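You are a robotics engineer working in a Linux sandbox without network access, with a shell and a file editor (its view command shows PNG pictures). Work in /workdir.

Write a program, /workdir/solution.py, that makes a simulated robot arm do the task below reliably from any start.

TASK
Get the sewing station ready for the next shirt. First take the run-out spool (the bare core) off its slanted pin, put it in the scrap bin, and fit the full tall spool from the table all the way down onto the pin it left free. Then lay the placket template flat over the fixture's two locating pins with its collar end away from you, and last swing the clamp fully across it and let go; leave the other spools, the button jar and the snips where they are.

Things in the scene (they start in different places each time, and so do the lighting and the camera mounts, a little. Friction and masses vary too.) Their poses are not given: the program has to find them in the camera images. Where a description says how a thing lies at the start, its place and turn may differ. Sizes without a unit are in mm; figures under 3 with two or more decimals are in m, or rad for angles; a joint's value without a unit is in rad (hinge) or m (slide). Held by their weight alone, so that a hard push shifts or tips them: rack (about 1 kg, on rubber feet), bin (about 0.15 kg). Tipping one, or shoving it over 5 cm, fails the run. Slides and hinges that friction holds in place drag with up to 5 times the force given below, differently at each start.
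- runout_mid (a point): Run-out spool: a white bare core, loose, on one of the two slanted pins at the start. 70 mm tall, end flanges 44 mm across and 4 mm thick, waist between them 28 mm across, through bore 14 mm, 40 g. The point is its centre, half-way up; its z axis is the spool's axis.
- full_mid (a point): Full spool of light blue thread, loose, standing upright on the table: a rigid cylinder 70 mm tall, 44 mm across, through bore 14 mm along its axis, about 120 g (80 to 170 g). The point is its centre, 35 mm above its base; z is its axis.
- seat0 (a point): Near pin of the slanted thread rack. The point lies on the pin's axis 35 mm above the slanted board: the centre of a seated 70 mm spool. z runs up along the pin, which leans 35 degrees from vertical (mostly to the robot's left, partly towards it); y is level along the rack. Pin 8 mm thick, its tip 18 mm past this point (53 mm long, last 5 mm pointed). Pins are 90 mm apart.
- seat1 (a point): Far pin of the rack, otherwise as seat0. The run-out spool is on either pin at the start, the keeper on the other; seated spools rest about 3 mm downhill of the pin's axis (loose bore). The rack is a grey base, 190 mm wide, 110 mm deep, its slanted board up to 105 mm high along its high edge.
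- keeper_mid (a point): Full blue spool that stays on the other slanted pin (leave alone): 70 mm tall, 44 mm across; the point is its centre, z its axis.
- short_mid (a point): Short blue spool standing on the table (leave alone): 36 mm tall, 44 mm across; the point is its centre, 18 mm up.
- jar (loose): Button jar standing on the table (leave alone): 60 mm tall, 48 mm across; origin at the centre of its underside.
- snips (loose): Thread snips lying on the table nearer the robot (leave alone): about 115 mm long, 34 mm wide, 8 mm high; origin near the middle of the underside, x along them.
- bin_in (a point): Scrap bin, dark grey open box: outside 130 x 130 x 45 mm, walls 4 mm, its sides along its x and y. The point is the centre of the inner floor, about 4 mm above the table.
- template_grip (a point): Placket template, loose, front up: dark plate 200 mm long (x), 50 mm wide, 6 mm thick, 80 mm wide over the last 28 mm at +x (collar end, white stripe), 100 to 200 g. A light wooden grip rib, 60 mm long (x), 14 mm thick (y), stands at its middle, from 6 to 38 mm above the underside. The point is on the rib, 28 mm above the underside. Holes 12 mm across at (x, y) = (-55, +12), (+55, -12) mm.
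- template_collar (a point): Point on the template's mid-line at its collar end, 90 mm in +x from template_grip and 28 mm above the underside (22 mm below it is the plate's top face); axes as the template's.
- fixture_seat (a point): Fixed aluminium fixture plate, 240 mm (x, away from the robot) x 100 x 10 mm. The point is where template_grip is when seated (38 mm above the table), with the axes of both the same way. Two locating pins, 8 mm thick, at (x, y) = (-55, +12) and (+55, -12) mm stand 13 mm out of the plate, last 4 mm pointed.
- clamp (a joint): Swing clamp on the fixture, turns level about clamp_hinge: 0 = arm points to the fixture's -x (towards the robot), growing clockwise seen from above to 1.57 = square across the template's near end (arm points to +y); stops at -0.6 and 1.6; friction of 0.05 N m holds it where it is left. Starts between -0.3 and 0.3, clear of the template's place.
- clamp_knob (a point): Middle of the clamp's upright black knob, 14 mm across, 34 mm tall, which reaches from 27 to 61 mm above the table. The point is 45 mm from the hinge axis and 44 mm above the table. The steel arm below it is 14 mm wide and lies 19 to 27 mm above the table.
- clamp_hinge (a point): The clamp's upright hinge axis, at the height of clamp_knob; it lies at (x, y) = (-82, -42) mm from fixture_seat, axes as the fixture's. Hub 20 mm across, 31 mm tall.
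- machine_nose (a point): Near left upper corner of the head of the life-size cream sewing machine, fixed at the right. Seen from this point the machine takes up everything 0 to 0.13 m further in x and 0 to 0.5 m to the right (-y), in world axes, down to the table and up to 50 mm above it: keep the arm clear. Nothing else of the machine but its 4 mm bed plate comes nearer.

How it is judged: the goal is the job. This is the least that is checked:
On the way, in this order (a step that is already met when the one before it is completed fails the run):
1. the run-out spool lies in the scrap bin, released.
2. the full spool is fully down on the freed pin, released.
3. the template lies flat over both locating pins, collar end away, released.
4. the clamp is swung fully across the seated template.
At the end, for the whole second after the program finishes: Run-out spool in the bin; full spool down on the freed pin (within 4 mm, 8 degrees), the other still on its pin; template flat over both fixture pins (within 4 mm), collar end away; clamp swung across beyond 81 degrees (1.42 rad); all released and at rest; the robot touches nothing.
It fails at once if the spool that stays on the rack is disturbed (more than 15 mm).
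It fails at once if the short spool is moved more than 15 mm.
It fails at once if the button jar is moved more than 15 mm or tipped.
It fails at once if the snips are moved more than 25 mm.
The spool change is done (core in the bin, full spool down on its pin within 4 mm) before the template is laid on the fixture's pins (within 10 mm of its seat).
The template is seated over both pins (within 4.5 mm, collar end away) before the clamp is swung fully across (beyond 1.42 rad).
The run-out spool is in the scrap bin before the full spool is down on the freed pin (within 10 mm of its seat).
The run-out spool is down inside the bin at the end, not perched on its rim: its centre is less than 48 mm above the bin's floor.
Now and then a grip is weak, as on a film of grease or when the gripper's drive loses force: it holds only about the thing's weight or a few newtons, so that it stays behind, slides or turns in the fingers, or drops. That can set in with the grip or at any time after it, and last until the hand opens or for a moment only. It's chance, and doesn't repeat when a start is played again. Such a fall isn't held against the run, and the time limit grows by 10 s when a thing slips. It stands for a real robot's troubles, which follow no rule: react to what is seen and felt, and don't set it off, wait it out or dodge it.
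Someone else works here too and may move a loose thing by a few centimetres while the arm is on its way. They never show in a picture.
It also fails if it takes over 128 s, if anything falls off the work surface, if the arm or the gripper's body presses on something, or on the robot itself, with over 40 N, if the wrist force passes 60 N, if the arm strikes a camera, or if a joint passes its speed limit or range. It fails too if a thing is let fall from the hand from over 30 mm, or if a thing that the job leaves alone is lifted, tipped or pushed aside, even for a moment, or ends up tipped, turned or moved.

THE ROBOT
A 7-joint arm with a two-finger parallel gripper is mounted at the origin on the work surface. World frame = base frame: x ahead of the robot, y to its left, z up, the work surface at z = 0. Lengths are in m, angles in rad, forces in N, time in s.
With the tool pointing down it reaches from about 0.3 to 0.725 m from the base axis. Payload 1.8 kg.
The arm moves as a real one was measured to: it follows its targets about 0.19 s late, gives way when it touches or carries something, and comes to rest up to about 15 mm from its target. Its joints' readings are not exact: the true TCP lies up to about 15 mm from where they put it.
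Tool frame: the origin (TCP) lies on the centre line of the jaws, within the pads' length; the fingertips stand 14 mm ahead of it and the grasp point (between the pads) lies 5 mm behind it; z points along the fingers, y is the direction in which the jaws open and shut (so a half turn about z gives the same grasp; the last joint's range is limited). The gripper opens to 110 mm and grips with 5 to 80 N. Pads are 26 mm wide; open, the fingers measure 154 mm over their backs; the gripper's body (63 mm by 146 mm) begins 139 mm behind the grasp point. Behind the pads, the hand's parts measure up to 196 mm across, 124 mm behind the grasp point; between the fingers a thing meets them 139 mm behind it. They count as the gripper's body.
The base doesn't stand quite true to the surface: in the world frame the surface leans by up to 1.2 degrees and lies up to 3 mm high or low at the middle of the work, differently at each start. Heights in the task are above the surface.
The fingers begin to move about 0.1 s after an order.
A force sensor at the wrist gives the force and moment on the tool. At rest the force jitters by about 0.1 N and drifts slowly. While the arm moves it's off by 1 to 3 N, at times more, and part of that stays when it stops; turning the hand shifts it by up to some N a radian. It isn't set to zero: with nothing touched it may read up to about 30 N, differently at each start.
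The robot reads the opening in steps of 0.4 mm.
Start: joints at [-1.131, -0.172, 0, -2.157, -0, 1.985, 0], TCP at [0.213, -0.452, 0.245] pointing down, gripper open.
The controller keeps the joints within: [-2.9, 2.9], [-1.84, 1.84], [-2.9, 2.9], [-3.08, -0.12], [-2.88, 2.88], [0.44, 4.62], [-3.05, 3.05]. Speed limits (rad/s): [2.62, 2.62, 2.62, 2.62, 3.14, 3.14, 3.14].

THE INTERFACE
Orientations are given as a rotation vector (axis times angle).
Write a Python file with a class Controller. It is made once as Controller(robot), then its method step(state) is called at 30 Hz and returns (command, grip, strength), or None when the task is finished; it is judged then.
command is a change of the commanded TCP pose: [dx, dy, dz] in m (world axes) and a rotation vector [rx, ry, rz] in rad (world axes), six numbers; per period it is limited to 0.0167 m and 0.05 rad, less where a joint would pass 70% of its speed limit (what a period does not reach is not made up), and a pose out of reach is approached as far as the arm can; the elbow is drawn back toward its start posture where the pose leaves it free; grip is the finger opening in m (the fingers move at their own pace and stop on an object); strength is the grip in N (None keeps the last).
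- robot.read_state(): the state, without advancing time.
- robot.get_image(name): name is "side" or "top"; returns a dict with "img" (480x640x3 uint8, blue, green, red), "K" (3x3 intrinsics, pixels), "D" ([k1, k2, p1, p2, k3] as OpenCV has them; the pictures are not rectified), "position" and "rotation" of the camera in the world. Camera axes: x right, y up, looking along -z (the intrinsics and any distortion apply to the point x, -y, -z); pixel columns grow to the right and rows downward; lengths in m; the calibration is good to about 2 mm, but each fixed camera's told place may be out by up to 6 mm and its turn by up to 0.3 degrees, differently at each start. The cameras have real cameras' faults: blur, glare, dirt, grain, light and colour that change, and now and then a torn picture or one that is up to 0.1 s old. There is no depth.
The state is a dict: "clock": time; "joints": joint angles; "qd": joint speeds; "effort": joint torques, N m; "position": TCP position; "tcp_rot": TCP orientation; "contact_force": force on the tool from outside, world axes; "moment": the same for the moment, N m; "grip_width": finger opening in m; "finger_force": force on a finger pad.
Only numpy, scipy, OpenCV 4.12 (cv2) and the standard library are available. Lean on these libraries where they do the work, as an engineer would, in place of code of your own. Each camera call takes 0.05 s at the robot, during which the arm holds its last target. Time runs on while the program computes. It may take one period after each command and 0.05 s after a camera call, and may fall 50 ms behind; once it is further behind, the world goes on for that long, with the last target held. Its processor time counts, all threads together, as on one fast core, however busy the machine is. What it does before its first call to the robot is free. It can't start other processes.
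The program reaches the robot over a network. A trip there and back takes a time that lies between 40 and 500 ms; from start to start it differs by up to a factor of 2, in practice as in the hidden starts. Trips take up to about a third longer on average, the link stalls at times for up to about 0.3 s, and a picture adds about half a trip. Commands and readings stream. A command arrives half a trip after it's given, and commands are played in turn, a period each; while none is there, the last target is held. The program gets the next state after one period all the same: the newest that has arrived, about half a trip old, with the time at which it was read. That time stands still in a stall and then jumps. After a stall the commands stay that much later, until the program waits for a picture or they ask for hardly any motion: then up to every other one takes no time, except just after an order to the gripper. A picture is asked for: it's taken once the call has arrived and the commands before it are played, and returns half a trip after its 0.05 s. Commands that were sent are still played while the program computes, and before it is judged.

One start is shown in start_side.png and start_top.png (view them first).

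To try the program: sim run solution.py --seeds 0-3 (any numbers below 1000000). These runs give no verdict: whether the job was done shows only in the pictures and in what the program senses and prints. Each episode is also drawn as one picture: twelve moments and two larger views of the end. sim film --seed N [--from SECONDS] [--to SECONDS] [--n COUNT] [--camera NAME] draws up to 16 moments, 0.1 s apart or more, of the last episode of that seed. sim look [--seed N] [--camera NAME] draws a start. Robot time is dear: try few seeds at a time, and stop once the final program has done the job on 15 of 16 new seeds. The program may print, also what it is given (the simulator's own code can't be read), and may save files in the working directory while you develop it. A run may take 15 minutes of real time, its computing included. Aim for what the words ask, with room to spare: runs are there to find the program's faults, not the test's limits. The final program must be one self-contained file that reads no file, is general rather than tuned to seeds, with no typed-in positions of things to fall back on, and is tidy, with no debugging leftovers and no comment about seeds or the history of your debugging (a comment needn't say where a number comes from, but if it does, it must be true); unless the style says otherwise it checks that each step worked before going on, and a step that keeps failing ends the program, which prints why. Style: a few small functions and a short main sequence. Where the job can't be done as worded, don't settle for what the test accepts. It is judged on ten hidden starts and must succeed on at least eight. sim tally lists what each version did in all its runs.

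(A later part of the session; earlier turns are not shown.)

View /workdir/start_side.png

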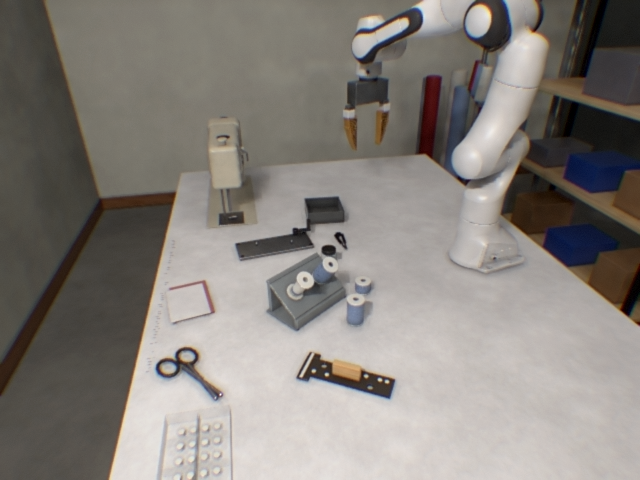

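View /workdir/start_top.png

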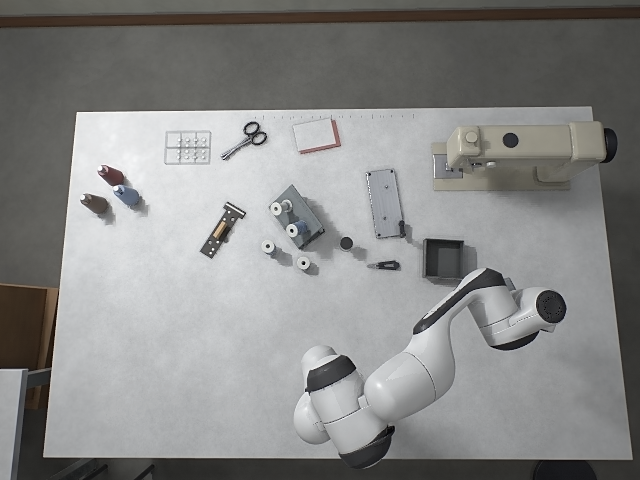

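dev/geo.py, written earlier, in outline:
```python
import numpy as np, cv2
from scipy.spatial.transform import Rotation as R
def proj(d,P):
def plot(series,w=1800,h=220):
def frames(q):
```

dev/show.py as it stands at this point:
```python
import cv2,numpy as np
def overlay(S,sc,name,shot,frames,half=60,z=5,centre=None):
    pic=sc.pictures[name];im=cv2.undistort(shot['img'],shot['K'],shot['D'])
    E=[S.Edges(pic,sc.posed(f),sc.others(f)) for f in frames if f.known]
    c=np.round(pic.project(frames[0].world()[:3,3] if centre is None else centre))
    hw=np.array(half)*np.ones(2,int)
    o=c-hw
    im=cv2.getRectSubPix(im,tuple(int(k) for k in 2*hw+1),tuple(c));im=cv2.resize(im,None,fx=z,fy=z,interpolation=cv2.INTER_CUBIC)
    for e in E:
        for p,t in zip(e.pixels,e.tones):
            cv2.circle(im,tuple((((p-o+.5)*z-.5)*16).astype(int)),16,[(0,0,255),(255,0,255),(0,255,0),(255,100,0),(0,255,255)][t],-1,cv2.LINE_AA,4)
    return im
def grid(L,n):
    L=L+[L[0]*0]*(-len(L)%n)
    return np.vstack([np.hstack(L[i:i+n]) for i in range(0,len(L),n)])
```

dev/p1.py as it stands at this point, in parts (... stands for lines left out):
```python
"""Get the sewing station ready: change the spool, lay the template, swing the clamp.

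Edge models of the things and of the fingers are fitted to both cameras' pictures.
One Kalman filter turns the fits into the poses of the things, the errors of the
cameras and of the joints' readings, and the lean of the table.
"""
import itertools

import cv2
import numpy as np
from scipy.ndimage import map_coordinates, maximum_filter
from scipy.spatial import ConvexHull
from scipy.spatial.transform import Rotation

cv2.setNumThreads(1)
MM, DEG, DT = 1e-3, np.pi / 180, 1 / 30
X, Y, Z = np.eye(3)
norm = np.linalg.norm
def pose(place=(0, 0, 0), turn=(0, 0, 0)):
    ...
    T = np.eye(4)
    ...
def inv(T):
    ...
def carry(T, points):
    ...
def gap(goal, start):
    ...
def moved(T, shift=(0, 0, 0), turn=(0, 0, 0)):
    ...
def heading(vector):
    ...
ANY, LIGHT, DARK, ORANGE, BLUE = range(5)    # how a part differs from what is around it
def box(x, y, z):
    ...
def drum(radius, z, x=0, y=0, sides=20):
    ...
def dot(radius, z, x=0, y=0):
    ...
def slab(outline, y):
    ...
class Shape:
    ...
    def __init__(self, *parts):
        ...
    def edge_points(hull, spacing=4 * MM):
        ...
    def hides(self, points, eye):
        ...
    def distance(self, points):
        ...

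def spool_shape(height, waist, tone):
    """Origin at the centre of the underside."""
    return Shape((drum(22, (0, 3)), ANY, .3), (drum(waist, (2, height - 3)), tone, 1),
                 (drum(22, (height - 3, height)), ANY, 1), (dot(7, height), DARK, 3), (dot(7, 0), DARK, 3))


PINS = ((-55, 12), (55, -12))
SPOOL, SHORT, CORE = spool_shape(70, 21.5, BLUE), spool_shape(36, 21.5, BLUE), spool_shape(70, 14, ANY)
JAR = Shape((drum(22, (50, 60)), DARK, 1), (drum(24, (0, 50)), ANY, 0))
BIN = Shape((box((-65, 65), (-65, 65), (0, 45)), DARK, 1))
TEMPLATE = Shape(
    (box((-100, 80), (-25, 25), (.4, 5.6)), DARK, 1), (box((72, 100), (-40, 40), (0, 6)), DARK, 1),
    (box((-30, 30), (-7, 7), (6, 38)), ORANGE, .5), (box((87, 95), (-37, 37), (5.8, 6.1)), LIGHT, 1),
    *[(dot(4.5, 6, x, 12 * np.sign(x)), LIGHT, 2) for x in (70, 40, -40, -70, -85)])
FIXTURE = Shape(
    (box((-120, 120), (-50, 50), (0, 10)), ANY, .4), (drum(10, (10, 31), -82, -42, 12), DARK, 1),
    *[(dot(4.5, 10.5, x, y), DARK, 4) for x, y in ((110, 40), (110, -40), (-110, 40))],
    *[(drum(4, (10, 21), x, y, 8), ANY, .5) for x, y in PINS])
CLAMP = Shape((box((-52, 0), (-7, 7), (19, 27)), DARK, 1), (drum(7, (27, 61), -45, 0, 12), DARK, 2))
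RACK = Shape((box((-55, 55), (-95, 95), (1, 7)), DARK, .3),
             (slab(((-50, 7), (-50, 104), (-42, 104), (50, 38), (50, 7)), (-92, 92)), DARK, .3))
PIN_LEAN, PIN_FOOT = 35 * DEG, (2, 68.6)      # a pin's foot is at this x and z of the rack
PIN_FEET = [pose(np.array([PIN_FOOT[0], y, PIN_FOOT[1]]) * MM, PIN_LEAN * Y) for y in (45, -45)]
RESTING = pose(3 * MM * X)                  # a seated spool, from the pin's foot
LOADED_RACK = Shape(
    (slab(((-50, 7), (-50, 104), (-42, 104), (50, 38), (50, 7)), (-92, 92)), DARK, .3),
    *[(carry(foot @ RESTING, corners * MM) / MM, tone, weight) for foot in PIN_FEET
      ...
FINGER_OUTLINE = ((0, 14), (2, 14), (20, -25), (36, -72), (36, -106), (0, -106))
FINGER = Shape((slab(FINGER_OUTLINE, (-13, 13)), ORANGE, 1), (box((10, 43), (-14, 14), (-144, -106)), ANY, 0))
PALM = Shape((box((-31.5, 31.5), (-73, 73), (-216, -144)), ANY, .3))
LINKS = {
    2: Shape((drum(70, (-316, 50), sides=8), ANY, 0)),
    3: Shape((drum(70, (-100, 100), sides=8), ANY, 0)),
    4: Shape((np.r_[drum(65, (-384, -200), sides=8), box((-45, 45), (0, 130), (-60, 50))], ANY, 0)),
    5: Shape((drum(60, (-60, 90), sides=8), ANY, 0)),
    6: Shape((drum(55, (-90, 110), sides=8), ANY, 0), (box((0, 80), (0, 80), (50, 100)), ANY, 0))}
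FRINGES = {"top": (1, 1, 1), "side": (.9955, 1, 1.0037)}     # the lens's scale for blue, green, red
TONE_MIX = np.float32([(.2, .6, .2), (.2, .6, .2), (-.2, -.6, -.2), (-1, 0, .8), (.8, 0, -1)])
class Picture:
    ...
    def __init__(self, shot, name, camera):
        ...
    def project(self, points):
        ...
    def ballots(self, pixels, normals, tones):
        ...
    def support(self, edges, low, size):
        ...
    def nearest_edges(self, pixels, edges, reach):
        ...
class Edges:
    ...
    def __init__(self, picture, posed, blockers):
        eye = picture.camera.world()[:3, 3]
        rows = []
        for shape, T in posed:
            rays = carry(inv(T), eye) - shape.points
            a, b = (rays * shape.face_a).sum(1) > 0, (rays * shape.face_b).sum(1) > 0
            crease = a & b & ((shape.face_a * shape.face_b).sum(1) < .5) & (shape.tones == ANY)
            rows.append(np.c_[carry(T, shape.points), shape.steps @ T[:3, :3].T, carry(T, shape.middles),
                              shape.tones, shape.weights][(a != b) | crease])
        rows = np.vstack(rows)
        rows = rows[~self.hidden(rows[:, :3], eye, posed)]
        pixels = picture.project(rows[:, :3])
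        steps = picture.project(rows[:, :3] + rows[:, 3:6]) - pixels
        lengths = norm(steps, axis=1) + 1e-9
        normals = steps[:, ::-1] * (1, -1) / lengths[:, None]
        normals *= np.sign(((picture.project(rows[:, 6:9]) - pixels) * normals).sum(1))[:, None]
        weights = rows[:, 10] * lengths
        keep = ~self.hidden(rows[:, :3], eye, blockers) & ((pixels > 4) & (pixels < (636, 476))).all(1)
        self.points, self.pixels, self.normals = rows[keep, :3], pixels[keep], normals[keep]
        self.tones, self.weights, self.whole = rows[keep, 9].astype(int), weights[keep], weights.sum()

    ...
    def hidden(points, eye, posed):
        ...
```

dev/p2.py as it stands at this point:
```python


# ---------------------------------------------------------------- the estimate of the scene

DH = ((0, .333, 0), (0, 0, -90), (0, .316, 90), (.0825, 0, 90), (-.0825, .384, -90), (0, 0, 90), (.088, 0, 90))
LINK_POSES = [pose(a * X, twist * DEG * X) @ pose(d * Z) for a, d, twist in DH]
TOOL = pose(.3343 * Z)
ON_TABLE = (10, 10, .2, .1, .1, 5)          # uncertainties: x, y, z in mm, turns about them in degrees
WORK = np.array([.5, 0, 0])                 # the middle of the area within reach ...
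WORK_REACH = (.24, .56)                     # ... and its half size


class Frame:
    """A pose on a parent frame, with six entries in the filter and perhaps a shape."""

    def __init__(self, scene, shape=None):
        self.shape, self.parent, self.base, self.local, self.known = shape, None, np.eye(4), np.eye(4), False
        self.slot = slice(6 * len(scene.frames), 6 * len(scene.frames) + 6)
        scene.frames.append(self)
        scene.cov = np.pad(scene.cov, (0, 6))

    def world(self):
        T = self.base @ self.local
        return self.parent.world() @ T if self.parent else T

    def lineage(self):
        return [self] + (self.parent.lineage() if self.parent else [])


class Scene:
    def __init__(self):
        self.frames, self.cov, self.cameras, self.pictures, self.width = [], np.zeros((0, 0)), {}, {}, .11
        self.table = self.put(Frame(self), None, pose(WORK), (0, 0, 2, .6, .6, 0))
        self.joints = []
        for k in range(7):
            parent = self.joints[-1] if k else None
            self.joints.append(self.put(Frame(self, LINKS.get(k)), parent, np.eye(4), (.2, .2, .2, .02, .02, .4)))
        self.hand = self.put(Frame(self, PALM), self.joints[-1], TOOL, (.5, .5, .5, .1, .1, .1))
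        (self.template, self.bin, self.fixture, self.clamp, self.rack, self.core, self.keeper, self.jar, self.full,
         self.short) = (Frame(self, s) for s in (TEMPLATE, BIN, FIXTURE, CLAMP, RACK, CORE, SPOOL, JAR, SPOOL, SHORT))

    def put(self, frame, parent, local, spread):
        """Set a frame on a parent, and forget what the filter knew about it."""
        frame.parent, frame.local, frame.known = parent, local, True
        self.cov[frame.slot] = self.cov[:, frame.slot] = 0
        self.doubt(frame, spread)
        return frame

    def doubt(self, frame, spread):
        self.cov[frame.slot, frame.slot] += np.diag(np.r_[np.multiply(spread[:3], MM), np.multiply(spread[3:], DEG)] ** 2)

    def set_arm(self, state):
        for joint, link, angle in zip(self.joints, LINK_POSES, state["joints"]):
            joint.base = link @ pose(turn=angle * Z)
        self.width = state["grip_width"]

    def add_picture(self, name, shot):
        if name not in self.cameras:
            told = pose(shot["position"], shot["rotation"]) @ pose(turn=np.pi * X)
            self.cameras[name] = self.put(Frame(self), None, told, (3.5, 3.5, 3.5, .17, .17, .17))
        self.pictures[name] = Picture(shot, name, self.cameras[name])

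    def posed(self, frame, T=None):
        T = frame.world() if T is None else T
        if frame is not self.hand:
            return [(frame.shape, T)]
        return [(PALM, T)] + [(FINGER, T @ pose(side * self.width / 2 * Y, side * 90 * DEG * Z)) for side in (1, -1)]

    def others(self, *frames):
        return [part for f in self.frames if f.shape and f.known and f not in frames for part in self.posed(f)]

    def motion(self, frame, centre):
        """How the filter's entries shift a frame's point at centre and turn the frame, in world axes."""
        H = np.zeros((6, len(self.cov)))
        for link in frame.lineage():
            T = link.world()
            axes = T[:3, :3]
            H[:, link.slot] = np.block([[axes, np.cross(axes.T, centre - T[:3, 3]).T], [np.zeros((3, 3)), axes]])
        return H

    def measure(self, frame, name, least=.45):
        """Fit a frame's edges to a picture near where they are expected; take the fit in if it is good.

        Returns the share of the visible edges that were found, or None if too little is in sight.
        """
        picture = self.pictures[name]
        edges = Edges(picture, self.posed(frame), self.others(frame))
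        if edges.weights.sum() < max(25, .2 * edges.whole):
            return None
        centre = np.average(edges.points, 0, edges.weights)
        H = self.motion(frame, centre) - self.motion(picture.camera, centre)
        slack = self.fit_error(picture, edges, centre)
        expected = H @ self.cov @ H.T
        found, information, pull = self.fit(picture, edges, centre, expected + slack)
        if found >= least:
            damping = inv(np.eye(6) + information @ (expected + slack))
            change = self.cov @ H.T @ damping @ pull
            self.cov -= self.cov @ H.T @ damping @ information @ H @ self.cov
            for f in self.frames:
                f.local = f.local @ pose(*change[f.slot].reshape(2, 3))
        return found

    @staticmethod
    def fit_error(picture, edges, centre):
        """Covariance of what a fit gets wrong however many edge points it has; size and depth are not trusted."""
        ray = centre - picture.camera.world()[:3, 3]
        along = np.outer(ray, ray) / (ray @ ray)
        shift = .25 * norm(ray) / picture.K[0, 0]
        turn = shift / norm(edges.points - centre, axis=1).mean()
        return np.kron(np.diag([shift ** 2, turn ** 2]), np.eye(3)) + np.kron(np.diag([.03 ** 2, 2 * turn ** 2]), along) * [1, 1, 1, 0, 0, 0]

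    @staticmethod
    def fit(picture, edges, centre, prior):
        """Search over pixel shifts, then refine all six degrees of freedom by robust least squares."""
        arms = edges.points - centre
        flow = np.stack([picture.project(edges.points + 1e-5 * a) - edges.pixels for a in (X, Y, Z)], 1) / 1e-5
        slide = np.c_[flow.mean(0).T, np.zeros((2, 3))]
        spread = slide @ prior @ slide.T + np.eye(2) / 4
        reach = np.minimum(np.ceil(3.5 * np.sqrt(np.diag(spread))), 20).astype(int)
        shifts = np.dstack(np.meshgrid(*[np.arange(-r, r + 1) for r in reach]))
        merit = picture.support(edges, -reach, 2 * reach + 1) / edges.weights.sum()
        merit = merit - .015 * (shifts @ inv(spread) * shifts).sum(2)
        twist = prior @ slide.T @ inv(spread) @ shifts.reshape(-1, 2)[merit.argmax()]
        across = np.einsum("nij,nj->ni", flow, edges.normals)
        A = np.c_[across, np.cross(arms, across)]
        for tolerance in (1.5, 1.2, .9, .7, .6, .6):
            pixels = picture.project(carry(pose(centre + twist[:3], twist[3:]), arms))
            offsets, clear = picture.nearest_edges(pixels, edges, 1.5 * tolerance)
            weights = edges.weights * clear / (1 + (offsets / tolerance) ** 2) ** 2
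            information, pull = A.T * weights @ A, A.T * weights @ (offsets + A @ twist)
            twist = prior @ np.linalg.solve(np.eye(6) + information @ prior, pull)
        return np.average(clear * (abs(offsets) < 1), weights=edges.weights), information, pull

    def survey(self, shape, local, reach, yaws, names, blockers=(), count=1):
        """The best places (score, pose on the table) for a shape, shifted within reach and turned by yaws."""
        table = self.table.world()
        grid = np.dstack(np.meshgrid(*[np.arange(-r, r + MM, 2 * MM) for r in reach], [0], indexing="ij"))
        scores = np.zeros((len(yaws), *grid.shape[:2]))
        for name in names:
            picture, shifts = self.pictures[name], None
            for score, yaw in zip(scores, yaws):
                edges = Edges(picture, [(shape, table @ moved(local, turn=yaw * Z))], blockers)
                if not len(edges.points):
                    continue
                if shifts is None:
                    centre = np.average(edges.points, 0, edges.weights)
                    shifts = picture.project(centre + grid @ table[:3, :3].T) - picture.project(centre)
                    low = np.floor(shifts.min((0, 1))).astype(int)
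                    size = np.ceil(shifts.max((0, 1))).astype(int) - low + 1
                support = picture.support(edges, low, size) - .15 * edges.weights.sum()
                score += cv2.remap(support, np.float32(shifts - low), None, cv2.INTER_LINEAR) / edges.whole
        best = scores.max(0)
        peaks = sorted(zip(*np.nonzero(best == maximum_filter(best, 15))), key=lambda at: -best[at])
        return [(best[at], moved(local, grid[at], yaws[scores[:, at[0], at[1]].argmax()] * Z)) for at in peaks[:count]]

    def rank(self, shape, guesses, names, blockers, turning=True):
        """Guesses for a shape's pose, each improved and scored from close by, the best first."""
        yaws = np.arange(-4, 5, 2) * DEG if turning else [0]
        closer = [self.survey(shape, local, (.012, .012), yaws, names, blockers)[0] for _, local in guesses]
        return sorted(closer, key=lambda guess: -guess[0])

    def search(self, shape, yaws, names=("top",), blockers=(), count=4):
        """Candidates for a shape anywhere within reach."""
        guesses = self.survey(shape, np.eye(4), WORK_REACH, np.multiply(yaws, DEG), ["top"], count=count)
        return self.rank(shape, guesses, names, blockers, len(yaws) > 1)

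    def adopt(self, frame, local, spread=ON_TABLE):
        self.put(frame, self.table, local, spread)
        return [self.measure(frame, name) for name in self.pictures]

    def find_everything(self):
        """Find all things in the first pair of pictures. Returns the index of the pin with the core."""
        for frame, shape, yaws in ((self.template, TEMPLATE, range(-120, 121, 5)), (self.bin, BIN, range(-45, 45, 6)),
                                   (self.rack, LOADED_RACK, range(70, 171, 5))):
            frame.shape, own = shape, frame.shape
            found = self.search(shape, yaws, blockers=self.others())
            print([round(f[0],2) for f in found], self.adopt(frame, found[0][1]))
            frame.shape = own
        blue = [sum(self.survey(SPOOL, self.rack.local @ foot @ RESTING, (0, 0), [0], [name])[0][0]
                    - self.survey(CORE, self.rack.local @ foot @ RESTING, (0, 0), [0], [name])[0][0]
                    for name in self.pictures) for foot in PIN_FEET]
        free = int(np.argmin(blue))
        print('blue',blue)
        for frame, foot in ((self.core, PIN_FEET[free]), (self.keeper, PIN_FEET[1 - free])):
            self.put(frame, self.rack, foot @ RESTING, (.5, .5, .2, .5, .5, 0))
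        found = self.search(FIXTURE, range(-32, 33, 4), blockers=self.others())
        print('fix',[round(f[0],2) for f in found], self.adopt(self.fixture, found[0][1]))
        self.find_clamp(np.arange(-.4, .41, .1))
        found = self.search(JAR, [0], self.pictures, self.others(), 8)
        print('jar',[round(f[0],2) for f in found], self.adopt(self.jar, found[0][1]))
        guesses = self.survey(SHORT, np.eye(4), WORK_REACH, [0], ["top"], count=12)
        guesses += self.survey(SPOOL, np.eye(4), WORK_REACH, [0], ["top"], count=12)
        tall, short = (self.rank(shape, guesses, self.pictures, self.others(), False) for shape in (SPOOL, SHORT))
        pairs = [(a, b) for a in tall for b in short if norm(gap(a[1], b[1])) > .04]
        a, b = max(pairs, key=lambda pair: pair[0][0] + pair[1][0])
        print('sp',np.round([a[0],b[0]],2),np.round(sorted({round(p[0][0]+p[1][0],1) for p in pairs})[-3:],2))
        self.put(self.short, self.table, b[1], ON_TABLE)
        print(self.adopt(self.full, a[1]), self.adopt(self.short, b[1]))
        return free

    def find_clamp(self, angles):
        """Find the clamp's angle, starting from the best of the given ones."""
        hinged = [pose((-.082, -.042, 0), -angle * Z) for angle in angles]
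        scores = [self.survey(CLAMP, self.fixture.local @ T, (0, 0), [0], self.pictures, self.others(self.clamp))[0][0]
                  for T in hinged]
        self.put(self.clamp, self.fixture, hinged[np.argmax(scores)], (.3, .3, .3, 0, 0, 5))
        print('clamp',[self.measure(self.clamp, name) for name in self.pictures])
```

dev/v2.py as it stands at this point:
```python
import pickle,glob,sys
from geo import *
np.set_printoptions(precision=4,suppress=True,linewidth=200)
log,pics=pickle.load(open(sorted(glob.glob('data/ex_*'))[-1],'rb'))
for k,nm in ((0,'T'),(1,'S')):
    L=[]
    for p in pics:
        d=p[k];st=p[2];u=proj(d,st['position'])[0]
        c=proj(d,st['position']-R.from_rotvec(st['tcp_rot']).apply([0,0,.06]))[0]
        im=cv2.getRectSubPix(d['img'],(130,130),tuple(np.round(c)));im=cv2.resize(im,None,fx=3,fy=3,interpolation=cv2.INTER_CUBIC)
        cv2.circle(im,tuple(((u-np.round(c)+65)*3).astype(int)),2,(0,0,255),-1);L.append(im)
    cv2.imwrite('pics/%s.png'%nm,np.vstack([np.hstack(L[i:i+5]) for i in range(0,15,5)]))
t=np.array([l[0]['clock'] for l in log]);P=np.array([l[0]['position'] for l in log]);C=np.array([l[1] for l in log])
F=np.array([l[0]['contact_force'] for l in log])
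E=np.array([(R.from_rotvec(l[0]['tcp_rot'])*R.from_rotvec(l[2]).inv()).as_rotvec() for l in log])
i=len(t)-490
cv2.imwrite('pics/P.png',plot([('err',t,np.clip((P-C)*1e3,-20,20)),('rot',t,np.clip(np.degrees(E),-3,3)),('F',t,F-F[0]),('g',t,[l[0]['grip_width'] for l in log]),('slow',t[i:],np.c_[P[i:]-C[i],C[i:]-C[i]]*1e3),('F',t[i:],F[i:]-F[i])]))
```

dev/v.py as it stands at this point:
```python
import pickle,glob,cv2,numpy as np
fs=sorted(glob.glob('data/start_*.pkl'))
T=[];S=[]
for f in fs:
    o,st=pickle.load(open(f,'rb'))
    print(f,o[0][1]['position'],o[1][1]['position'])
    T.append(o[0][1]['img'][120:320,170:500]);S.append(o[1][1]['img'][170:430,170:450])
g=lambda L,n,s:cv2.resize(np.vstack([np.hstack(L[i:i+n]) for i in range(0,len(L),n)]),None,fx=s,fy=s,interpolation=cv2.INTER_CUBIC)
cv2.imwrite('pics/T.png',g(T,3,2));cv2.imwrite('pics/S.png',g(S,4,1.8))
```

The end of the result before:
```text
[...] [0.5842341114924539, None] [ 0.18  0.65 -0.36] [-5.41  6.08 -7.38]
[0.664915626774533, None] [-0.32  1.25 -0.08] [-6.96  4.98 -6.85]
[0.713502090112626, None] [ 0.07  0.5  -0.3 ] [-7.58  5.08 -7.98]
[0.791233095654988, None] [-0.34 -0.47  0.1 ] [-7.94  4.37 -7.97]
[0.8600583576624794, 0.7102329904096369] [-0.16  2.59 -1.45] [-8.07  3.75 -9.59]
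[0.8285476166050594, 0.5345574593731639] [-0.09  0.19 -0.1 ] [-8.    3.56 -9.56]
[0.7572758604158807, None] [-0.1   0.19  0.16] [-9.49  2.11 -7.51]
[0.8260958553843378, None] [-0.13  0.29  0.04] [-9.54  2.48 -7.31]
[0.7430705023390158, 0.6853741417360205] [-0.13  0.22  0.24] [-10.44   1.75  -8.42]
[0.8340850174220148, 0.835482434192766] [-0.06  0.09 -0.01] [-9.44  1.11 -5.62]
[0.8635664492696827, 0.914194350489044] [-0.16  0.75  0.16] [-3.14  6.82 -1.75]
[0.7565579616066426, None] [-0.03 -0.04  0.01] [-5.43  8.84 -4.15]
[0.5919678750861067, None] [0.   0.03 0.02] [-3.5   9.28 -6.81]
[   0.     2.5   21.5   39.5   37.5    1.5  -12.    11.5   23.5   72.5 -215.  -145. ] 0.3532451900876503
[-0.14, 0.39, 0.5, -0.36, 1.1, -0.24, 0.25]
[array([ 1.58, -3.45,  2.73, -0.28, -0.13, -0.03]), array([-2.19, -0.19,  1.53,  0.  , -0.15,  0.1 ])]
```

```bash
cd /workdir; python3 - <<'E'
import re
s=open('dev/p1.py').read()
a=s.index('JAR = ');b=s.index('LINKS = ')
s=s[:a]+'''JAR = Shape((drum(21.5, (49, 60)), DARK, 1), (drum(24, (0, 49)), ANY, 0))
BIN = Shape((box((-65, 65), (-65, 65), (0, 45)), DARK, 1))
TEMPLATE = Shape(
    (box((-100, 80), (-25, 25), (.4, 5.6)), DARK, 1), (box((72, 100), (-40, 40), (0, 6)), DARK, 1),
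    (box((-30, 30), (-7, 7), (6, 38)), ORANGE, .3), (box((86.5, 93.5), (-35, 35), (5.8, 6.1)), LIGHT, 1),
    *[(dot(4.7, 6, x, 12 * np.sign(x)), LIGHT, 2) for x in (70, 40, -40, -70, -85)])
FIXTURE = Shape(
    (box((-119.5, 119.5), (-49.5, 49.5), (0, 10)), ANY, .3), (drum(10, (10, 31), -82, -42, 12), DARK, 1),
    *[(dot(5.5, 12, x, y), DARK, 4) for x, y in ((110, 40), (110, -40), (-110, 40))],
    *[(drum(4, (10, 21), x, y, 8), ANY, .5) for x, y in ((-55, 12), (55, -12))])
HINGE, KNOB = pose((-.082, -.042, 0)), np.array([-.045, 0, .044])
CLAMP = Shape((box((-52, 0), (-7, 7), (19, 27)), DARK, 1), (drum(7, (27, 61), -45, 0, 12), DARK, 2))
PIN_FEET = [pose((0, y, .0686), 35 * DEG * Y) for y in (.045, -.045)]     # the rack's x points downhill
RESTING = pose(3 * MM * X)                                               # a seated spool, from its pin's foot
WEDGE = slab(((-55, 2), (-55, 93), (-42, 98), (56, 29), (56, 2)), (-94, 94))
RACK = Shape((WEDGE, DARK, 0))
LOADED_RACK = Shape(
    (WEDGE, DARK, .1),
    *[(carry(foot @ RESTING, corners * MM) / MM, tone, weight) for foot in PIN_FEET
      for corners, tone, weight in ((drum(22, (67, 70)), LIGHT, 1), (dot(7, 70), DARK, 3))])
FINGER = Shape((slab(((0, 14), (2, 14), (21.5, -25), (39.5, -70), (37.5, -106), (1, -106)), (-12, 12)), ORANGE, 1),
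               (box((10, 43), (-14, 14), (-145, -106)), ANY, 0))
PALM = Shape((box((-24, 24), (-72.5, 72.5), (-215, -145)), ANY, .4))
'''+s[b:]
s=s.replace('PINS = ((-55, 12), (55, -12))\n','').replace('import itertools\n','import itertools\nfrom collections import deque\n')
s=s.replace("rows = np.vstack(rows)\n        rows = rows[~self","rows = np.vstack(rows)\n        rows = rows[~self")
open('dev/p1.py','w').write(s)

s=open('dev/p2.py').read()
a=s.index('    def measure(');b=s.index('    @staticmethod\n    def fit_error')
s=s[:a]+'''    def measure(self, frame, name, least=.5):
        """Fit a frame's edges to a picture near where they are expected; take the fit in if it is good.

        Returns the share of the edges that was found, and the share that is in sight.
        """
        picture = self.pictures[name]
        edges = Edges(picture, self.posed(frame), self.others(frame))
        if edges.weights.sum() < max(25, .15 * edges.whole):
            return 0, 0
        centre = np.average(edges.points, 0, edges.weights)
        H = self.motion(frame, centre) - self.motion(picture.camera, centre)
        expected = H @ self.cov @ H.T + self.fit_error(picture, edges, centre)
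        found, information, pull = self.fit(picture, edges, centre, expected)
        if found >= least:
            gain = self.cov @ H.T @ inv(np.eye(6) + information @ expected)
            self.cov -= gain @ information @ H @ self.cov
            for f in self.frames:
                f.local = f.local @ pose(*(gain[f.slot] @ pull).reshape(2, 3))
        return found, edges.weights.sum() / edges.whole

    def match(self, frame, least=.5):
        """How well (0 to 1) a frame agrees with the latest pictures; 0 if they show too little of it."""
        found, shown = np.transpose([self.measure(frame, name, least) for name in self.pictures])
        return found @ shown / shown.sum() if shown.sum() > .25 else 0

'''+s[b:]
s=s.replace('''        return np.kron(np.diag([shift ** 2, turn ** 2]), np.eye(3)) + np.kron(np.diag([.03 ** 2, 2 * turn ** 2]), along) * [1, 1, 1, 0, 0, 0]''',
'''        return block_diag(shift ** 2 * np.eye(3) + .03 ** 2 * along, turn ** 2 * (9 * np.eye(3) - 8 * along))''')
a=s.index('    def adopt(')
s=s[:a]+'''    def adopt(self, frame, local):
        self.put(frame, self.table, local, ON_TABLE)
        return self.match(frame)

    def score(self, shape, local, blockers=()):
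        return self.survey(shape, local, (0, 0), [0], self.pictures, blockers)[0][0]

    def find_everything(self):
        """Find all things, with the arm out of the way. Returns how well the worst of them matches."""
        self.rack.shape = LOADED_RACK
        matches = [self.adopt(frame, self.search(frame.shape, yaws, blockers=self.others())[0][1]) for frame, yaws in (
            (self.template, range(-120, 121, 5)), (self.bin, range(-45, 45, 6)),
            (self.rack, range(70, 171, 5)), (self.fixture, range(-32, 33, 4)))]
        self.rack.shape = RACK
        seats = [self.rack.local @ foot @ RESTING for foot in PIN_FEET]
        free = np.argmax([self.score(CORE, seat) - self.score(SPOOL, seat) for seat in seats])
        self.free_pin = PIN_FEET[free]
        self.put(self.core, self.rack, self.free_pin @ RESTING, SEATED)
        self.put(self.keeper, self.rack, PIN_FEET[1 - free] @ RESTING, SEATED)
        matches.append(self.find_clamp())
        matches.append(self.adopt(self.jar, self.search(JAR, [0], self.pictures, self.others(), 8)[0][1]))
        guesses = [guess for shape in (SPOOL, SHORT)
                   for guess in self.survey(shape, np.eye(4), WORK_REACH, [0], ["top"], count=12)]
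        tall, short = (self.rank(shape, guesses, self.pictures, self.others(), False) for shape in (SPOOL, SHORT))
        _, tall, short = max(((a + b, A, B) for a, A in tall for b, B in short if norm(gap(A, B)) > .04),
                             key=lambda pair: pair[0])
        self.put(self.short, self.table, short, ON_TABLE)
        matches += [self.adopt(self.full, tall), self.adopt(self.short, short)]
        return min(matches)

    def find_clamp(self):
        hinged = [HINGE @ pose(turn=-angle * Z) for angle in np.arange(-.6, 1.61, .1)]
        best = max(hinged, key=lambda T: self.score(CLAMP, self.fixture.local @ T, self.others(self.clamp)))
        self.put(self.clamp, self.fixture, best, (.3, .3, .3, 0, 0, 4))
        return self.match(self.clamp)

    def clamp_angle(self):
        return -heading(self.clamp.local[:3, 0])

    def refind(self, frame):
        """Look for a thing on the table around where it was. Returns whether it was seen."""
        turning = frame in (self.template, self.bin)
        yaws = np.arange(-30, 31, 6) * DEG if turning else [0]
        blockers = self.others(frame)
        guesses = self.survey(frame.shape, frame.local, (.07, .07), yaws, self.pictures, blockers, 3)
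        score, local = self.rank(frame.shape, guesses, self.pictures, blockers, turning)[0]
        if score < self.score(frame.shape, frame.local, blockers) + .12:
            self.doubt(frame, (.3, .3, 0, 0, 0, .1))
        elif score > (.3 if "top" in self.pictures else .45):
            self.put(frame, self.table, local, ON_TABLE)
        else:
            return False
        return self.match(frame) > .6

    def refind_held(self, frame):
        """Measure how a thing sits in the hand: it can slide on the pads and turn about the jaws' axis."""
        start, trials = frame.local, []
        for turn in sorted(range(-48, 49, 8), key=abs):
            local = pose(-.005 * Z, turn * DEG * Y) @ pose(.005 * Z) @ start
            self.hold(frame, local, 7)
            trials.append((self.match(frame, least=np.inf) - abs(turn) / 500, local))
            if trials[0][0] > .8:
                break
        best, local = max(trials, key=lambda trial: trial[0])
        self.hold(frame, local if best > .5 else start, 7)
        return best > .5 and self.match(frame) > .5

    def hold(self, frame, local, play):
        """Put a thing in the hand, uncertain by play (mm and degrees) in the ways that the pads leave free."""
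        self.put(frame, self.hand, local, np.zeros(6))
        H = np.linalg.solve(self.motion(frame, self.hand.world()[:3, 3])[:, frame.slot],
                            np.kron(np.eye(2), self.hand.world()[:3, :3]))
        spread = np.r_[np.array([play, .4, play]) * MM, np.array([.4, .6 * play, .4]) * DEG]
        self.cov[frame.slot, frame.slot] = H * spread ** 2 @ H.T
'''
s=s.replace("WORK = np.array","SEATED = (.5, .5, .3, .5, .5, 0)\nWORK = np.array")
s=s.replace("(.2, .2, .2, .02, .02, .4)","(.2, .2, .2, .03, .03, .5)")
open('dev/p2.py','w').write(s)
s=open('dev/p1.py').read().replace('from scipy.ndimage','from scipy.linalg import block_diag\nfrom scipy.ndimage');open('dev/p1.py','w').write(s)
E
cat > dev/p3.py <<'E'


# ---------------------------------------------------------------- the arm

JOINT_STIFFNESS = np.diag([40., 30, 50, 25, 35, 25, 10])         # N m / rad
FLANGE_STIFFNESS = np.diag([400., 400, 400, 15, 15, 15])         # N / m and N m / rad
JOINT_FRICTION = np.array([.6, 1., .6, .8, .9, .55, .35])        # N m
CRUISE = .22                                                     # TCP height at which loads clear everything


class Setback(Exception):
    """A step did not work out, and may be tried again."""


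class Arm:
    """Leads the true TCP along self.aim. The methods that take time yield one command per period."""

    def __init__(self, robot, scene):
        self.robot, self.scene = robot, scene
        self.forces, self.trail = deque(maxlen=9), deque(maxlen=16)
        self.sense(robot.read_state())
        self.aim = self.sent = self.home = self.reading
        self.bias, self.opening, self.strength = np.zeros(6), .11, 40
        self.load, self.weight, self.touching = None, 0, False

    def sense(self, state):
        self.state, self.reading = state, pose(state["position"], state["tcp_rot"])
        self.forces.append(state["contact_force"])
        self.scene.set_arm(state)

    def tcp(self):
        return self.scene.hand.world()

    def force(self, count=3):
        return np.mean(list(self.forces)[-count:], 0)

    def friction_lead(self, tcp, error):
        """How far the soft arm's target must lead it to overcome the joints' friction and to bear the load."""
        joints = np.array([joint.world() for joint in self.scene.joints])
        axes, origins = joints[:, :3, 2], joints[:, :3, 3]
        J, F = (np.c_[np.cross(axes, point - origins), axes].T for point in (tcp[:3, 3], carry(joints[-1], .107 * Z)))
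        torque = JOINT_FRICTION * np.clip(np.linalg.pinv(J) @ error / .002, -1, 1) + J[2] * self.weight
        return J @ np.linalg.solve(JOINT_STIFFNESS + F.T @ FLANGE_STIFFNESS @ F, torque)

    def tick(self):
        """One period of following self.aim."""
        tcp = self.tcp()
        error = gap(self.aim, tcp)
        self.trail.append(self.aim)
        travel = gap(self.aim, self.trail[0])
        if not self.touching and norm(travel[:3]) < .04 and norm(travel[3:]) < .03:
            lag = travel * np.clip(error @ travel / (travel @ travel + 1e-12), 0, 1)
            self.bias = np.clip(self.bias + 1.2 * DT * (error - lag), -BIAS_LIMIT, BIAS_LIMIT)
        elif not self.touching:
            self.bias *= .98
        lead = gap(self.reading, tcp) + self.bias + self.friction_lead(tcp, error)
        command = gap(moved(self.aim, lead[:3], lead[3:]), self.sent)
        command /= max(1, norm(command[:3]) / .016, norm(command[3:]) / .048)
        self.sent = moved(self.sent, command[:3], command[3:])
        yield command, self.opening, self.strength
        if self.load and self.state["grip_width"] < self.least_width:
            self.load.known, self.load, self.weight = False, None, 0
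            raise Setback("it slipped out of the fingers")

    def wait(self, seconds):
        for _ in range(round(seconds / DT)):
            yield from self.tick()

    def glide(self, *goals, speed=.4):
        """Move through the goals in smooth straight legs that overlap a little."""
        start, legs, end = self.aim, [], .3
        for a, b in zip((start, *goals), goals):
            leg = gap(b, a)
            time = max(1.5 * norm(leg[:3]) / speed, 1.5 * norm(leg[3:]) / 1.1, 2.2 * norm(leg[:3]) ** .5, .3)
            legs.append((leg, end - .3, time))
            end += time - .3
        for now in np.arange(DT, end + DT, DT):
            self.aim = start
            for leg, begin, time in legs:
                share = np.clip((now - begin) / time, 0, 1)
                self.aim = moved(self.aim, *(leg * share ** 2 * (3 - 2 * share)).reshape(2, 3))
            yield from self.tick()

    def travel(self, goal):
        """Go to the goal, over everything unless it is close by."""
        if norm(gap(goal, self.aim)[:2]) < .03:
            yield from self.glide(goal)
        else:
            yield from self.glide(*(moved(T, max(CRUISE - T[2, 3], 0) * Z) for T in (self.aim, goal)), goal)

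    def settle(self, tolerance=1.2 * MM, patience=2.):
        steady = 0
        for _ in range(round(patience / DT)):
            yield from self.tick()
            error = gap(self.aim, self.tcp())
            steady = steady + 1 if norm(error[:3]) < tolerance and norm(error[3:]) < 8 * tolerance else 0
            if steady >= 5:
                return

    def feel(self, goal, speed, limit):
        """Move straight to the goal, stopping at a counterforce of limit. Returns whether that was met."""
        start, zero = self.aim, self.force(9)
        leg = gap(goal, start)
        way, count = leg[:3] / norm(leg[:3]), int(norm(leg[:3]) / speed / DT) + 1
        for k in range(1, count + 14):
            self.aim = moved(start, *(leg * min(k / count, 1)).reshape(2, 3))
            yield from self.tick()
            resistance = (zero - self.force()) @ way
            self.touching = resistance > 2
            if resistance > limit:
                return True
        return False

    def relax(self):
        """Stop pushing: stay where the hand is."""
        self.aim, self.touching = self.tcp(), False
        self.trail.clear()

    def look(self, *names):
        """Come to rest, take pictures, and correct the estimate of the hand by them."""
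        yield from self.wait(.45)
        self.scene.pictures = {}
        self.scene.doubt(self.scene.hand, (.3, .3, .3, .03, .03, .03))
        for name in names:
            self.scene.add_picture(name, self.robot.get_image(name))
            self.sense(self.robot.read_state())
            self.scene.measure(self.scene.hand, name)

    def grip(self, width, strength):
        """Close on a thing of the given width."""
        self.opening, self.strength, self.touching = 0, strength, True
        widths = deque([np.inf], maxlen=5)
        for _ in range(60):
            yield from self.tick()
            widths.append(self.state["grip_width"])
            if np.ptp(widths) < .5 * MM and widths[-1] < width + 5 * MM:
                break
        self.relax()
        if abs(self.state["grip_width"] - width) > 5 * MM:
            raise Setback(f"the fingers closed to {self.state['grip_width'] / MM:.0f} mm, not {width / MM:.0f} mm")

    def take(self, frame, width, weight):
        """Grip a thing and count it as part of the hand; the jaws centre it."""
        yield from self.grip(width, 40)
        local = inv(self.tcp()) @ frame.world()
        local[1, 3] = 0
        across = local[:3, 1 if frame is self.scene.template else 2]
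        if frame is self.scene.template:
            local = pose(turn=np.cross(across, np.sign(across[1]) * Y)) @ local
        else:
            local = pose(turn=np.cross(across, across * (1, 0, 1))) @ local
        local[1, 3] = 0
        self.scene.hold(frame, local, 2)
        self.load, self.weight, self.least_width = frame, weight, width - 6 * MM

    def release(self, back):
        """Open the fingers a little and draw the hand back along them."""
        self.relax()
        yield from self.wait(.2)
        if self.load:
            table = self.scene.table
            self.scene.put(self.load, table, inv(table.world()) @ self.load.world(), (3, 3, 3, 2, 2, 2))
        self.load, self.weight, self.opening = None, 0, min(self.state["grip_width"] + .018, .11)
        for _ in range(40):
            yield from self.tick()
            if self.state["grip_width"] > self.opening - 4 * MM:
                break
        yield from self.glide(self.aim @ pose(-back * Z), speed=.2)

    def placing(self, target):
        """The TCP's pose that brings the load to the target."""
        return target @ inv(self.load.local)


BIAS_LIMIT = np.r_[np.full(3, .012), np.full(3, .04)]


# ---------------------------------------------------------------- the job

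FLIP = pose(turn=np.pi * X)      # turns a thing's axes into those of a hand that points down on it


def hand_on(T, height, yaw=0):
    """The hand pointing down the z axis of T, with the TCP at a height on it."""
    return T @ pose(height * Z, yaw * Z) @ FLIP


def leaned(T):
    """The hand raised and leaning to the left, so that the top camera sees under it."""
    return moved(T, .03 * Z, -(32 * DEG - np.arctan(T[1, 3] / 1.6)) * X)


def clearance(scene, T, opening, *ignored):
    """Room between the hand at T and the things around it."""
    points = np.vstack([carry(T @ pose(side * opening / 2 * Y, side * 90 * DEG * Z), FINGER.points[::3])
                        for side in (1, -1)])
    return min(shape.distance(carry(inv(at), points)).min()
               for shape, at in scene.others(scene.hand, *scene.joints, *ignored))


def hover(arm, frame, plan):
    """Go to the pose plan() above a thing on the table, and make sure that the thing is still there."""
    for _ in range(3):
        goal, before = plan(), frame.local
        yield from arm.travel(goal)
        yield from arm.look("side")
        if not arm.scene.refind(frame):
            yield from arm.glide(leaned(goal))
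            yield from arm.look("side", "top")
            if not arm.scene.refind(frame):
                break
            yield from arm.glide(goal)
        if norm(gap(frame.local, before)[:3]) < 8 * MM:
            return
        print("a thing was moved")
    frame.known = False
    raise Setback("it is not where it was")


def reach_in(arm, grasp, back):
    """Line up behind the grasp, and slide the open fingers around the thing."""
    yield from arm.glide(grasp @ pose(-back * Z))
    yield from arm.settle(2.5 * MM, 1.)
    if (yield from arm.feel(grasp, .06, 6)):
        raise Setback("the fingers ran into something")
    yield from arm.settle(2 * MM, .6)


def present(arm, plan, *names):
    """Bring the load to the pose plan(), and measure how it sits in the hand."""
    for _ in range(3):
        yield from arm.travel(plan())
        before = arm.load.local
        yield from arm.look(*names)
        if not arm.scene.refind_held(arm.load):
            raise Setback("it cannot be made out in the hand")
        change = gap(arm.load.local, before)
        print('held change', change[:3]/MM, change[3:]/DEG)
        if norm(change[:3]) < 10 * MM and norm(change[3:]) < 6 * DEG:
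            return
    raise Setback("it keeps moving in the fingers")


def thread(arm, seat, height):
    """Lower the load along the z axis of seat from a height. Returns whether it went all the way down."""
    yield from arm.glide(arm.placing(seat @ pose(height * Z)))
    yield from arm.settle()
    yield from arm.feel(arm.placing(seat @ pose(-.014 * Z)), .03, 7)
    left = (inv(seat) @ arm.load.world())[:3, 3]
    print('thread', left/MM)
    if left[2] < 4.5 * MM:
        return True
    arm.relax()
    yield from arm.glide(arm.placing(seat @ pose(height * Z)), speed=.1)
    return False


def bin_the_core(arm, scene):
    def grasp():
        return hand_on(scene.core.world(), .062, -90 * DEG * 0)

    arm.opening = .066
    yield from arm.travel(grasp() @ pose(-.06 * Z))
    yield from arm.look("side", "top")
    if scene.match(scene.core) < .5:
        raise Setback("the core is not seen on its pin")
    yield from reach_in(arm, grasp(), .035)
    yield from arm.take(scene.core, .044, .4)
    yield from arm.glide(arm.aim @ pose(-.075 * Z), speed=.15)

    def in_bin(height):
        return hand_on(scene.bin.world(), height + .066, np.pi / 2 * round((-.6 - heading(scene.bin.world()[:3, 0])) / (np.pi / 2)))

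    yield from hover(arm, scene.bin, lambda: in_bin(.075))
    yield from arm.glide(in_bin(.06))
    yield from arm.feel(in_bin(-.012), .05, 3)
    print('bin',(inv(scene.bin.world())@scene.core.world())[:3,3]/MM)
    yield from arm.release(.06)
    yield from arm.look("side")
    print('core', scene.match(scene.core), (inv(scene.bin.world())@scene.core.world())[:3,3]/MM)


def fit_the_spool(arm, scene):
    spool = scene.full

    def grasp():
        upright = scene.table.world() @ pose(spool.local[:3, 3])
        wanted = heading(scene.rack.world()[:3, 0]) - np.pi
        return max((hand_on(upright, .048, wanted + turn * DEG) for turn in sorted(range(-30, 150, 15), key=abs)),
                   key=lambda T: min(clearance(scene, T, .068, spool), .02))

    def pin():
        return scene.rack.world() @ scene.free_pin

    def seat():
        hand = hand_on(pin(), 0) @ spool.local
        return pin() @ pose(turn=heading((inv(pin()) @ hand)[:3, 0]) * Z)

    arm.opening = .068
    yield from hover(arm, spool, lambda: grasp() @ pose(-.075 * Z))
    yield from reach_in(arm, grasp(), .05)
    yield from arm.take(spool, .044, 1.2)
    for _ in range(3):
        yield from present(arm, lambda: arm.placing(seat() @ pose(.075 * Z)), "side", "top")
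        print('keeper',scene.match(scene.keeper))
        if (yield from thread(arm, seat(), .063)):
            break
    else:
        raise Setback("the spool does not go onto the pin")
    yield from arm.release(.075)
    yield from arm.look("side", "top")
    print('spool', scene.match(spool), (inv(pin())@spool.world())[:3,3]/MM)


def lay_the_template(arm, scene):
    template = scene.template

    def seat():
        return scene.fixture.world() @ pose(.01 * Z)

    arm.opening = .04
    yield from hover(arm, template, lambda: hand_on(template.world(), .095))
    yield from reach_in(arm, hand_on(template.world(), .027), .04)
    yield from arm.take(template, .014, 1.5)
    for _ in range(3):
        yield from present(arm, lambda: leaned(arm.placing(seat() @ pose(.1 * Z))), "side", "top")
        yield from arm.glide(arm.placing(seat() @ pose(.13 * Z)))
        yield from present(arm, lambda: arm.placing(seat() @ pose(.06 * Z)), "side")
        if (yield from thread(arm, seat(), .024)):
            break
    else:
        raise Setback("the template does not go over the pins")
    yield from arm.release(.08)
    yield from arm.glide(leaned(arm.aim))
    yield from arm.look("side", "top")
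    print('template', scene.match(template), gap(inv(seat())@template.world(),np.eye(4))/[MM,MM,MM,DEG,DEG,DEG], scene.find_clamp(), scene.clamp_angle())


def swing_the_clamp(arm, scene):
    def on_knob(angle):
        return hand_on(scene.fixture.world() @ HINGE @ pose(turn=-angle * Z) @ pose(KNOB), .008)

    start = scene.clamp_angle()
    arm.opening = .036
    yield from arm.glide(on_knob(start) @ pose(-.08 * Z))
    yield from reach_in(arm, on_knob(start), .035)
    yield from arm.grip(.014, 10)
    zero = arm.force(5)
    arm.touching = True
    for angle in np.arange(start, 1.6, .7 * DT):
        arm.aim = on_knob(angle)
        yield from arm.tick()
    for k in range(60):
        arm.aim = arm.aim @ pose(-.0006 * Y)
        yield from arm.tick()
        if (arm.force() - zero) @ arm.aim[:3, 1] > 9:
            break
    print('pushed', k, gap(arm.tcp(), on_knob(1.6)))
    yield from arm.release(.06)
    yield from arm.glide(leaned(arm.aim))
    yield from arm.look("side", "top")
    print('clamp', scene.find_clamp(), scene.clamp_angle(), scene.match(scene.template))


def job(robot):
    scene = Scene()
    arm = Arm(robot, scene)
    yield from arm.wait(DT)


class Controller:
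    def __init__(self, robot):
        self.scene = Scene()
        self.arm = Arm(robot, self.scene)
        self.commands = self.job(self.arm, self.scene)

    def job(self, arm, scene):
        yield from arm.look("top", "side")
        print(scene.find_everything())
        try:
            for step in (bin_the_core, fit_the_spool, lay_the_template, swing_the_clamp):
                yield from step(arm, scene)
                print(step.__name__, arm.state['clock'])
        except Setback as why:
            print(why)

    def step(self, state):
        self.arm.sense(state)
        return next(self.commands, None)
E
python3 - <<'E'
s=open('/workdir/dev/p3.py').read()
s=s.replace("hand_on(scene.core.world(), .062, -90 * DEG * 0)","hand_on(scene.core.world(), .062, np.pi)").replace("hand = hand_on(pin(), 0) @","hand = hand_on(pin(), 0, np.pi) @")
open('/workdir/dev/p3.py','w').write(s)
E
cat > dev/tail.py <<'E'


# ---- development logging
import pickle as _pk, time as _time, traceback as _tb
np.set_printoptions(precision=2, suppress=True, linewidth=200, legacy='1.25')
_C = Controller
_NAMES='template bin fixture clamp rack core keeper jar full short hand'.split()
_m = Scene.measure
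_LOG={'ticks':[],'pics':[],'meas':[],'out':[]}
def _name(sc,f): return [n for n in _NAMES if getattr(sc,n) is f][0]
def _measure(sc, frame, name, least=.5):
    a=inv(sc.cameras[name].world())@frame.world(); r=_m(sc,frame,name,least); b=inv(sc.cameras[name].world())@frame.world()
    if least<2: _LOG['meas'].append((len(_LOG['pics'])-1,_name(sc,frame),name,r,gap(b,a)))
    return r
Scene.measure=_measure
_print=print
def print(*a):
    _LOG['out'].append((_LOG.get('t',0),a)); _print('%.1f'%_LOG.get('t',0),*a)
class _R:
    def __init__(s,r): s.r=r
    def read_state(s): return s.r.read_state()
    def get_image(s,n):
        d=s.r.get_image(n); _LOG['pics'].append([n,d,s.r.read_state(),None]); return d
class Controller(_C):
    def __init__(s,robot): _C.__init__(s,_R(robot))
    def step(s,st):
        _LOG['t']=st['clock']; t=_time.process_time()
        try: r=_C.step(s,st)
        except Exception: print(_tb.format_exc()); r=None
        a,sc=s.arm,s.scene
        for p in _LOG['pics']:
            if p[3] is None: p[3]=({n:getattr(sc,n).world() for n in _NAMES if getattr(sc,n).known},sc.cameras[p[0]].world(),sc.width)
        _LOG['ticks'].append((st,a.aim,a.tcp(),a.bias.copy(),_time.process_time()-t,a.opening))
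        if r is None or st['clock']>126 and len(_LOG['ticks'])%60==0:
            tag='%04d'%(abs(_LOG['pics'][0][1]['position'][0]*1e7)%10000)
            _pk.dump(_LOG,open('/workdir/data/run_%s.pkl'%tag,'wb')); _print('tag',tag)
        return r
E
cat > dev/mk.sh <<'E'
cd /workdir; cat dev/p1.py dev/p2.py dev/p3.py > solution.py; cat solution.py dev/tail.py > dev/logged.py
E
cat > dev/rv.py <<'E'
import pickle,sys,numpy as np,cv2
sys.path.insert(0,'/workdir')
import solution as S
from geo import plot
from show import grid
np.set_printoptions(precision=1,suppress=True,linewidth=200,legacy='1.25')
L=pickle.load(open('data/run_%s.pkl'%sys.argv[1],'rb'))
t0,t1=(float(sys.argv[2]),float(sys.argv[3])) if len(sys.argv)>3 else (0,999)
K=[k for k in L['ticks'] if t0<=k[0]['clock']<=t1]
t=np.array([k[0]['clock'] for k in K]);E=np.array([S.gap(k[2],k[1]) for k in K]);F=np.array([k[0]['contact_force'] for k in K])
cv2.imwrite('pics/P.png',plot([('err',t,np.clip(E[:,:3]*1e3,-10,10)),('rot',t,np.clip(E[:,3:]*57.3,-2,2)),('F',t,F-F[0]),('grip',t,[(k[0]['grip_width']*1e3,k[0]['finger_force']) for k in K]),('pos',t,[k[2][:3,3]-[.5,0,0] for k in K]),('bias',t,[k[3][:3]*1e3 for k in K])]))
print('cpu',np.sum([k[4] for k in K]),np.median([k[4] for k in K]), 'jmax',np.abs([k[0]['joints'] for k in K]).max(0))
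sh=dict(template=S.TEMPLATE,bin=S.BIN,fixture=S.FIXTURE,clamp=S.CLAMP,rack=S.RACK,core=S.CORE,keeper=S.SPOOL,jar=S.JAR,full=S.SPOOL,short=S.SHORT)
V=[]
for i,(n,d,st,sn) in enumerate(L['pics']):
    if not t0<=st['clock']<=t1 or sn is None: continue
    print('%d %.1f %s'%(i,st['clock'],n),' | '.join('%s/%s %.2f %.2f %s'%(m[1],m[2][0],*m[3],m[4][:2]*1e3) for m in L['meas'] if m[0]==i and m[3][1]))
    W,cam,w=sn;sc=S.Scene();sc.set_arm(st);sc.add_picture(n,d);sc.cameras[n].local=cam;pic=sc.pictures[n]
    P={k:[(sh[k],T)] if k!='hand' else sc.posed(sc.hand,T) for k,T in W.items()}
    c=np.round(pic.project(W['hand'][:3,3]-[0,0,.03]));h=48;z=4
    im=cv2.resize(cv2.getRectSubPix(cv2.undistort(d['img'],d['K'],d['D']),(2*h+1,2*h+1),tuple(c)),None,fx=z,fy=z,interpolation=cv2.INTER_CUBIC)
    for k in P:
        e=S.Edges(pic,P[k],[x for j in P if j!=k for x in P[j]]+[x for j in sc.joints if j.shape for x in sc.posed(j)])
        for p,tn in zip(e.pixels,e.tones): cv2.circle(im,tuple((((p-c+h+.5)*z-.5)*16).astype(int)),12,[(0,0,255),(255,0,255),(0,255,0),(255,100,0),(0,255,255)][tn],-1,cv2.LINE_AA,4)
    cv2.putText(im,'%d %.1f'%(i,st['clock']),(5,20),0,.6,(0,0,255),2);V.append(im)
if V: cv2.imwrite('pics/S.png',grid(V,5))
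E
sh dev/mk.sh; sim run dev/logged.py --seeds 0
```

```text
seed 0: ran (12.66 s, 1.57 s of it while the program computed)
  peaks (forces smoothed over 0.04 s; joint_speed as a share of its limit): {'wrist_N': 2.63, 'joint_speed': 0.66}
  printed:
    0.3 0.7924801063189251
    11.0 the fingers closed to 38 mm, not 44 mm
    tag 0152
seed 0 drawn, picture: /workdir/pics/film_14_0.png
1 run
```

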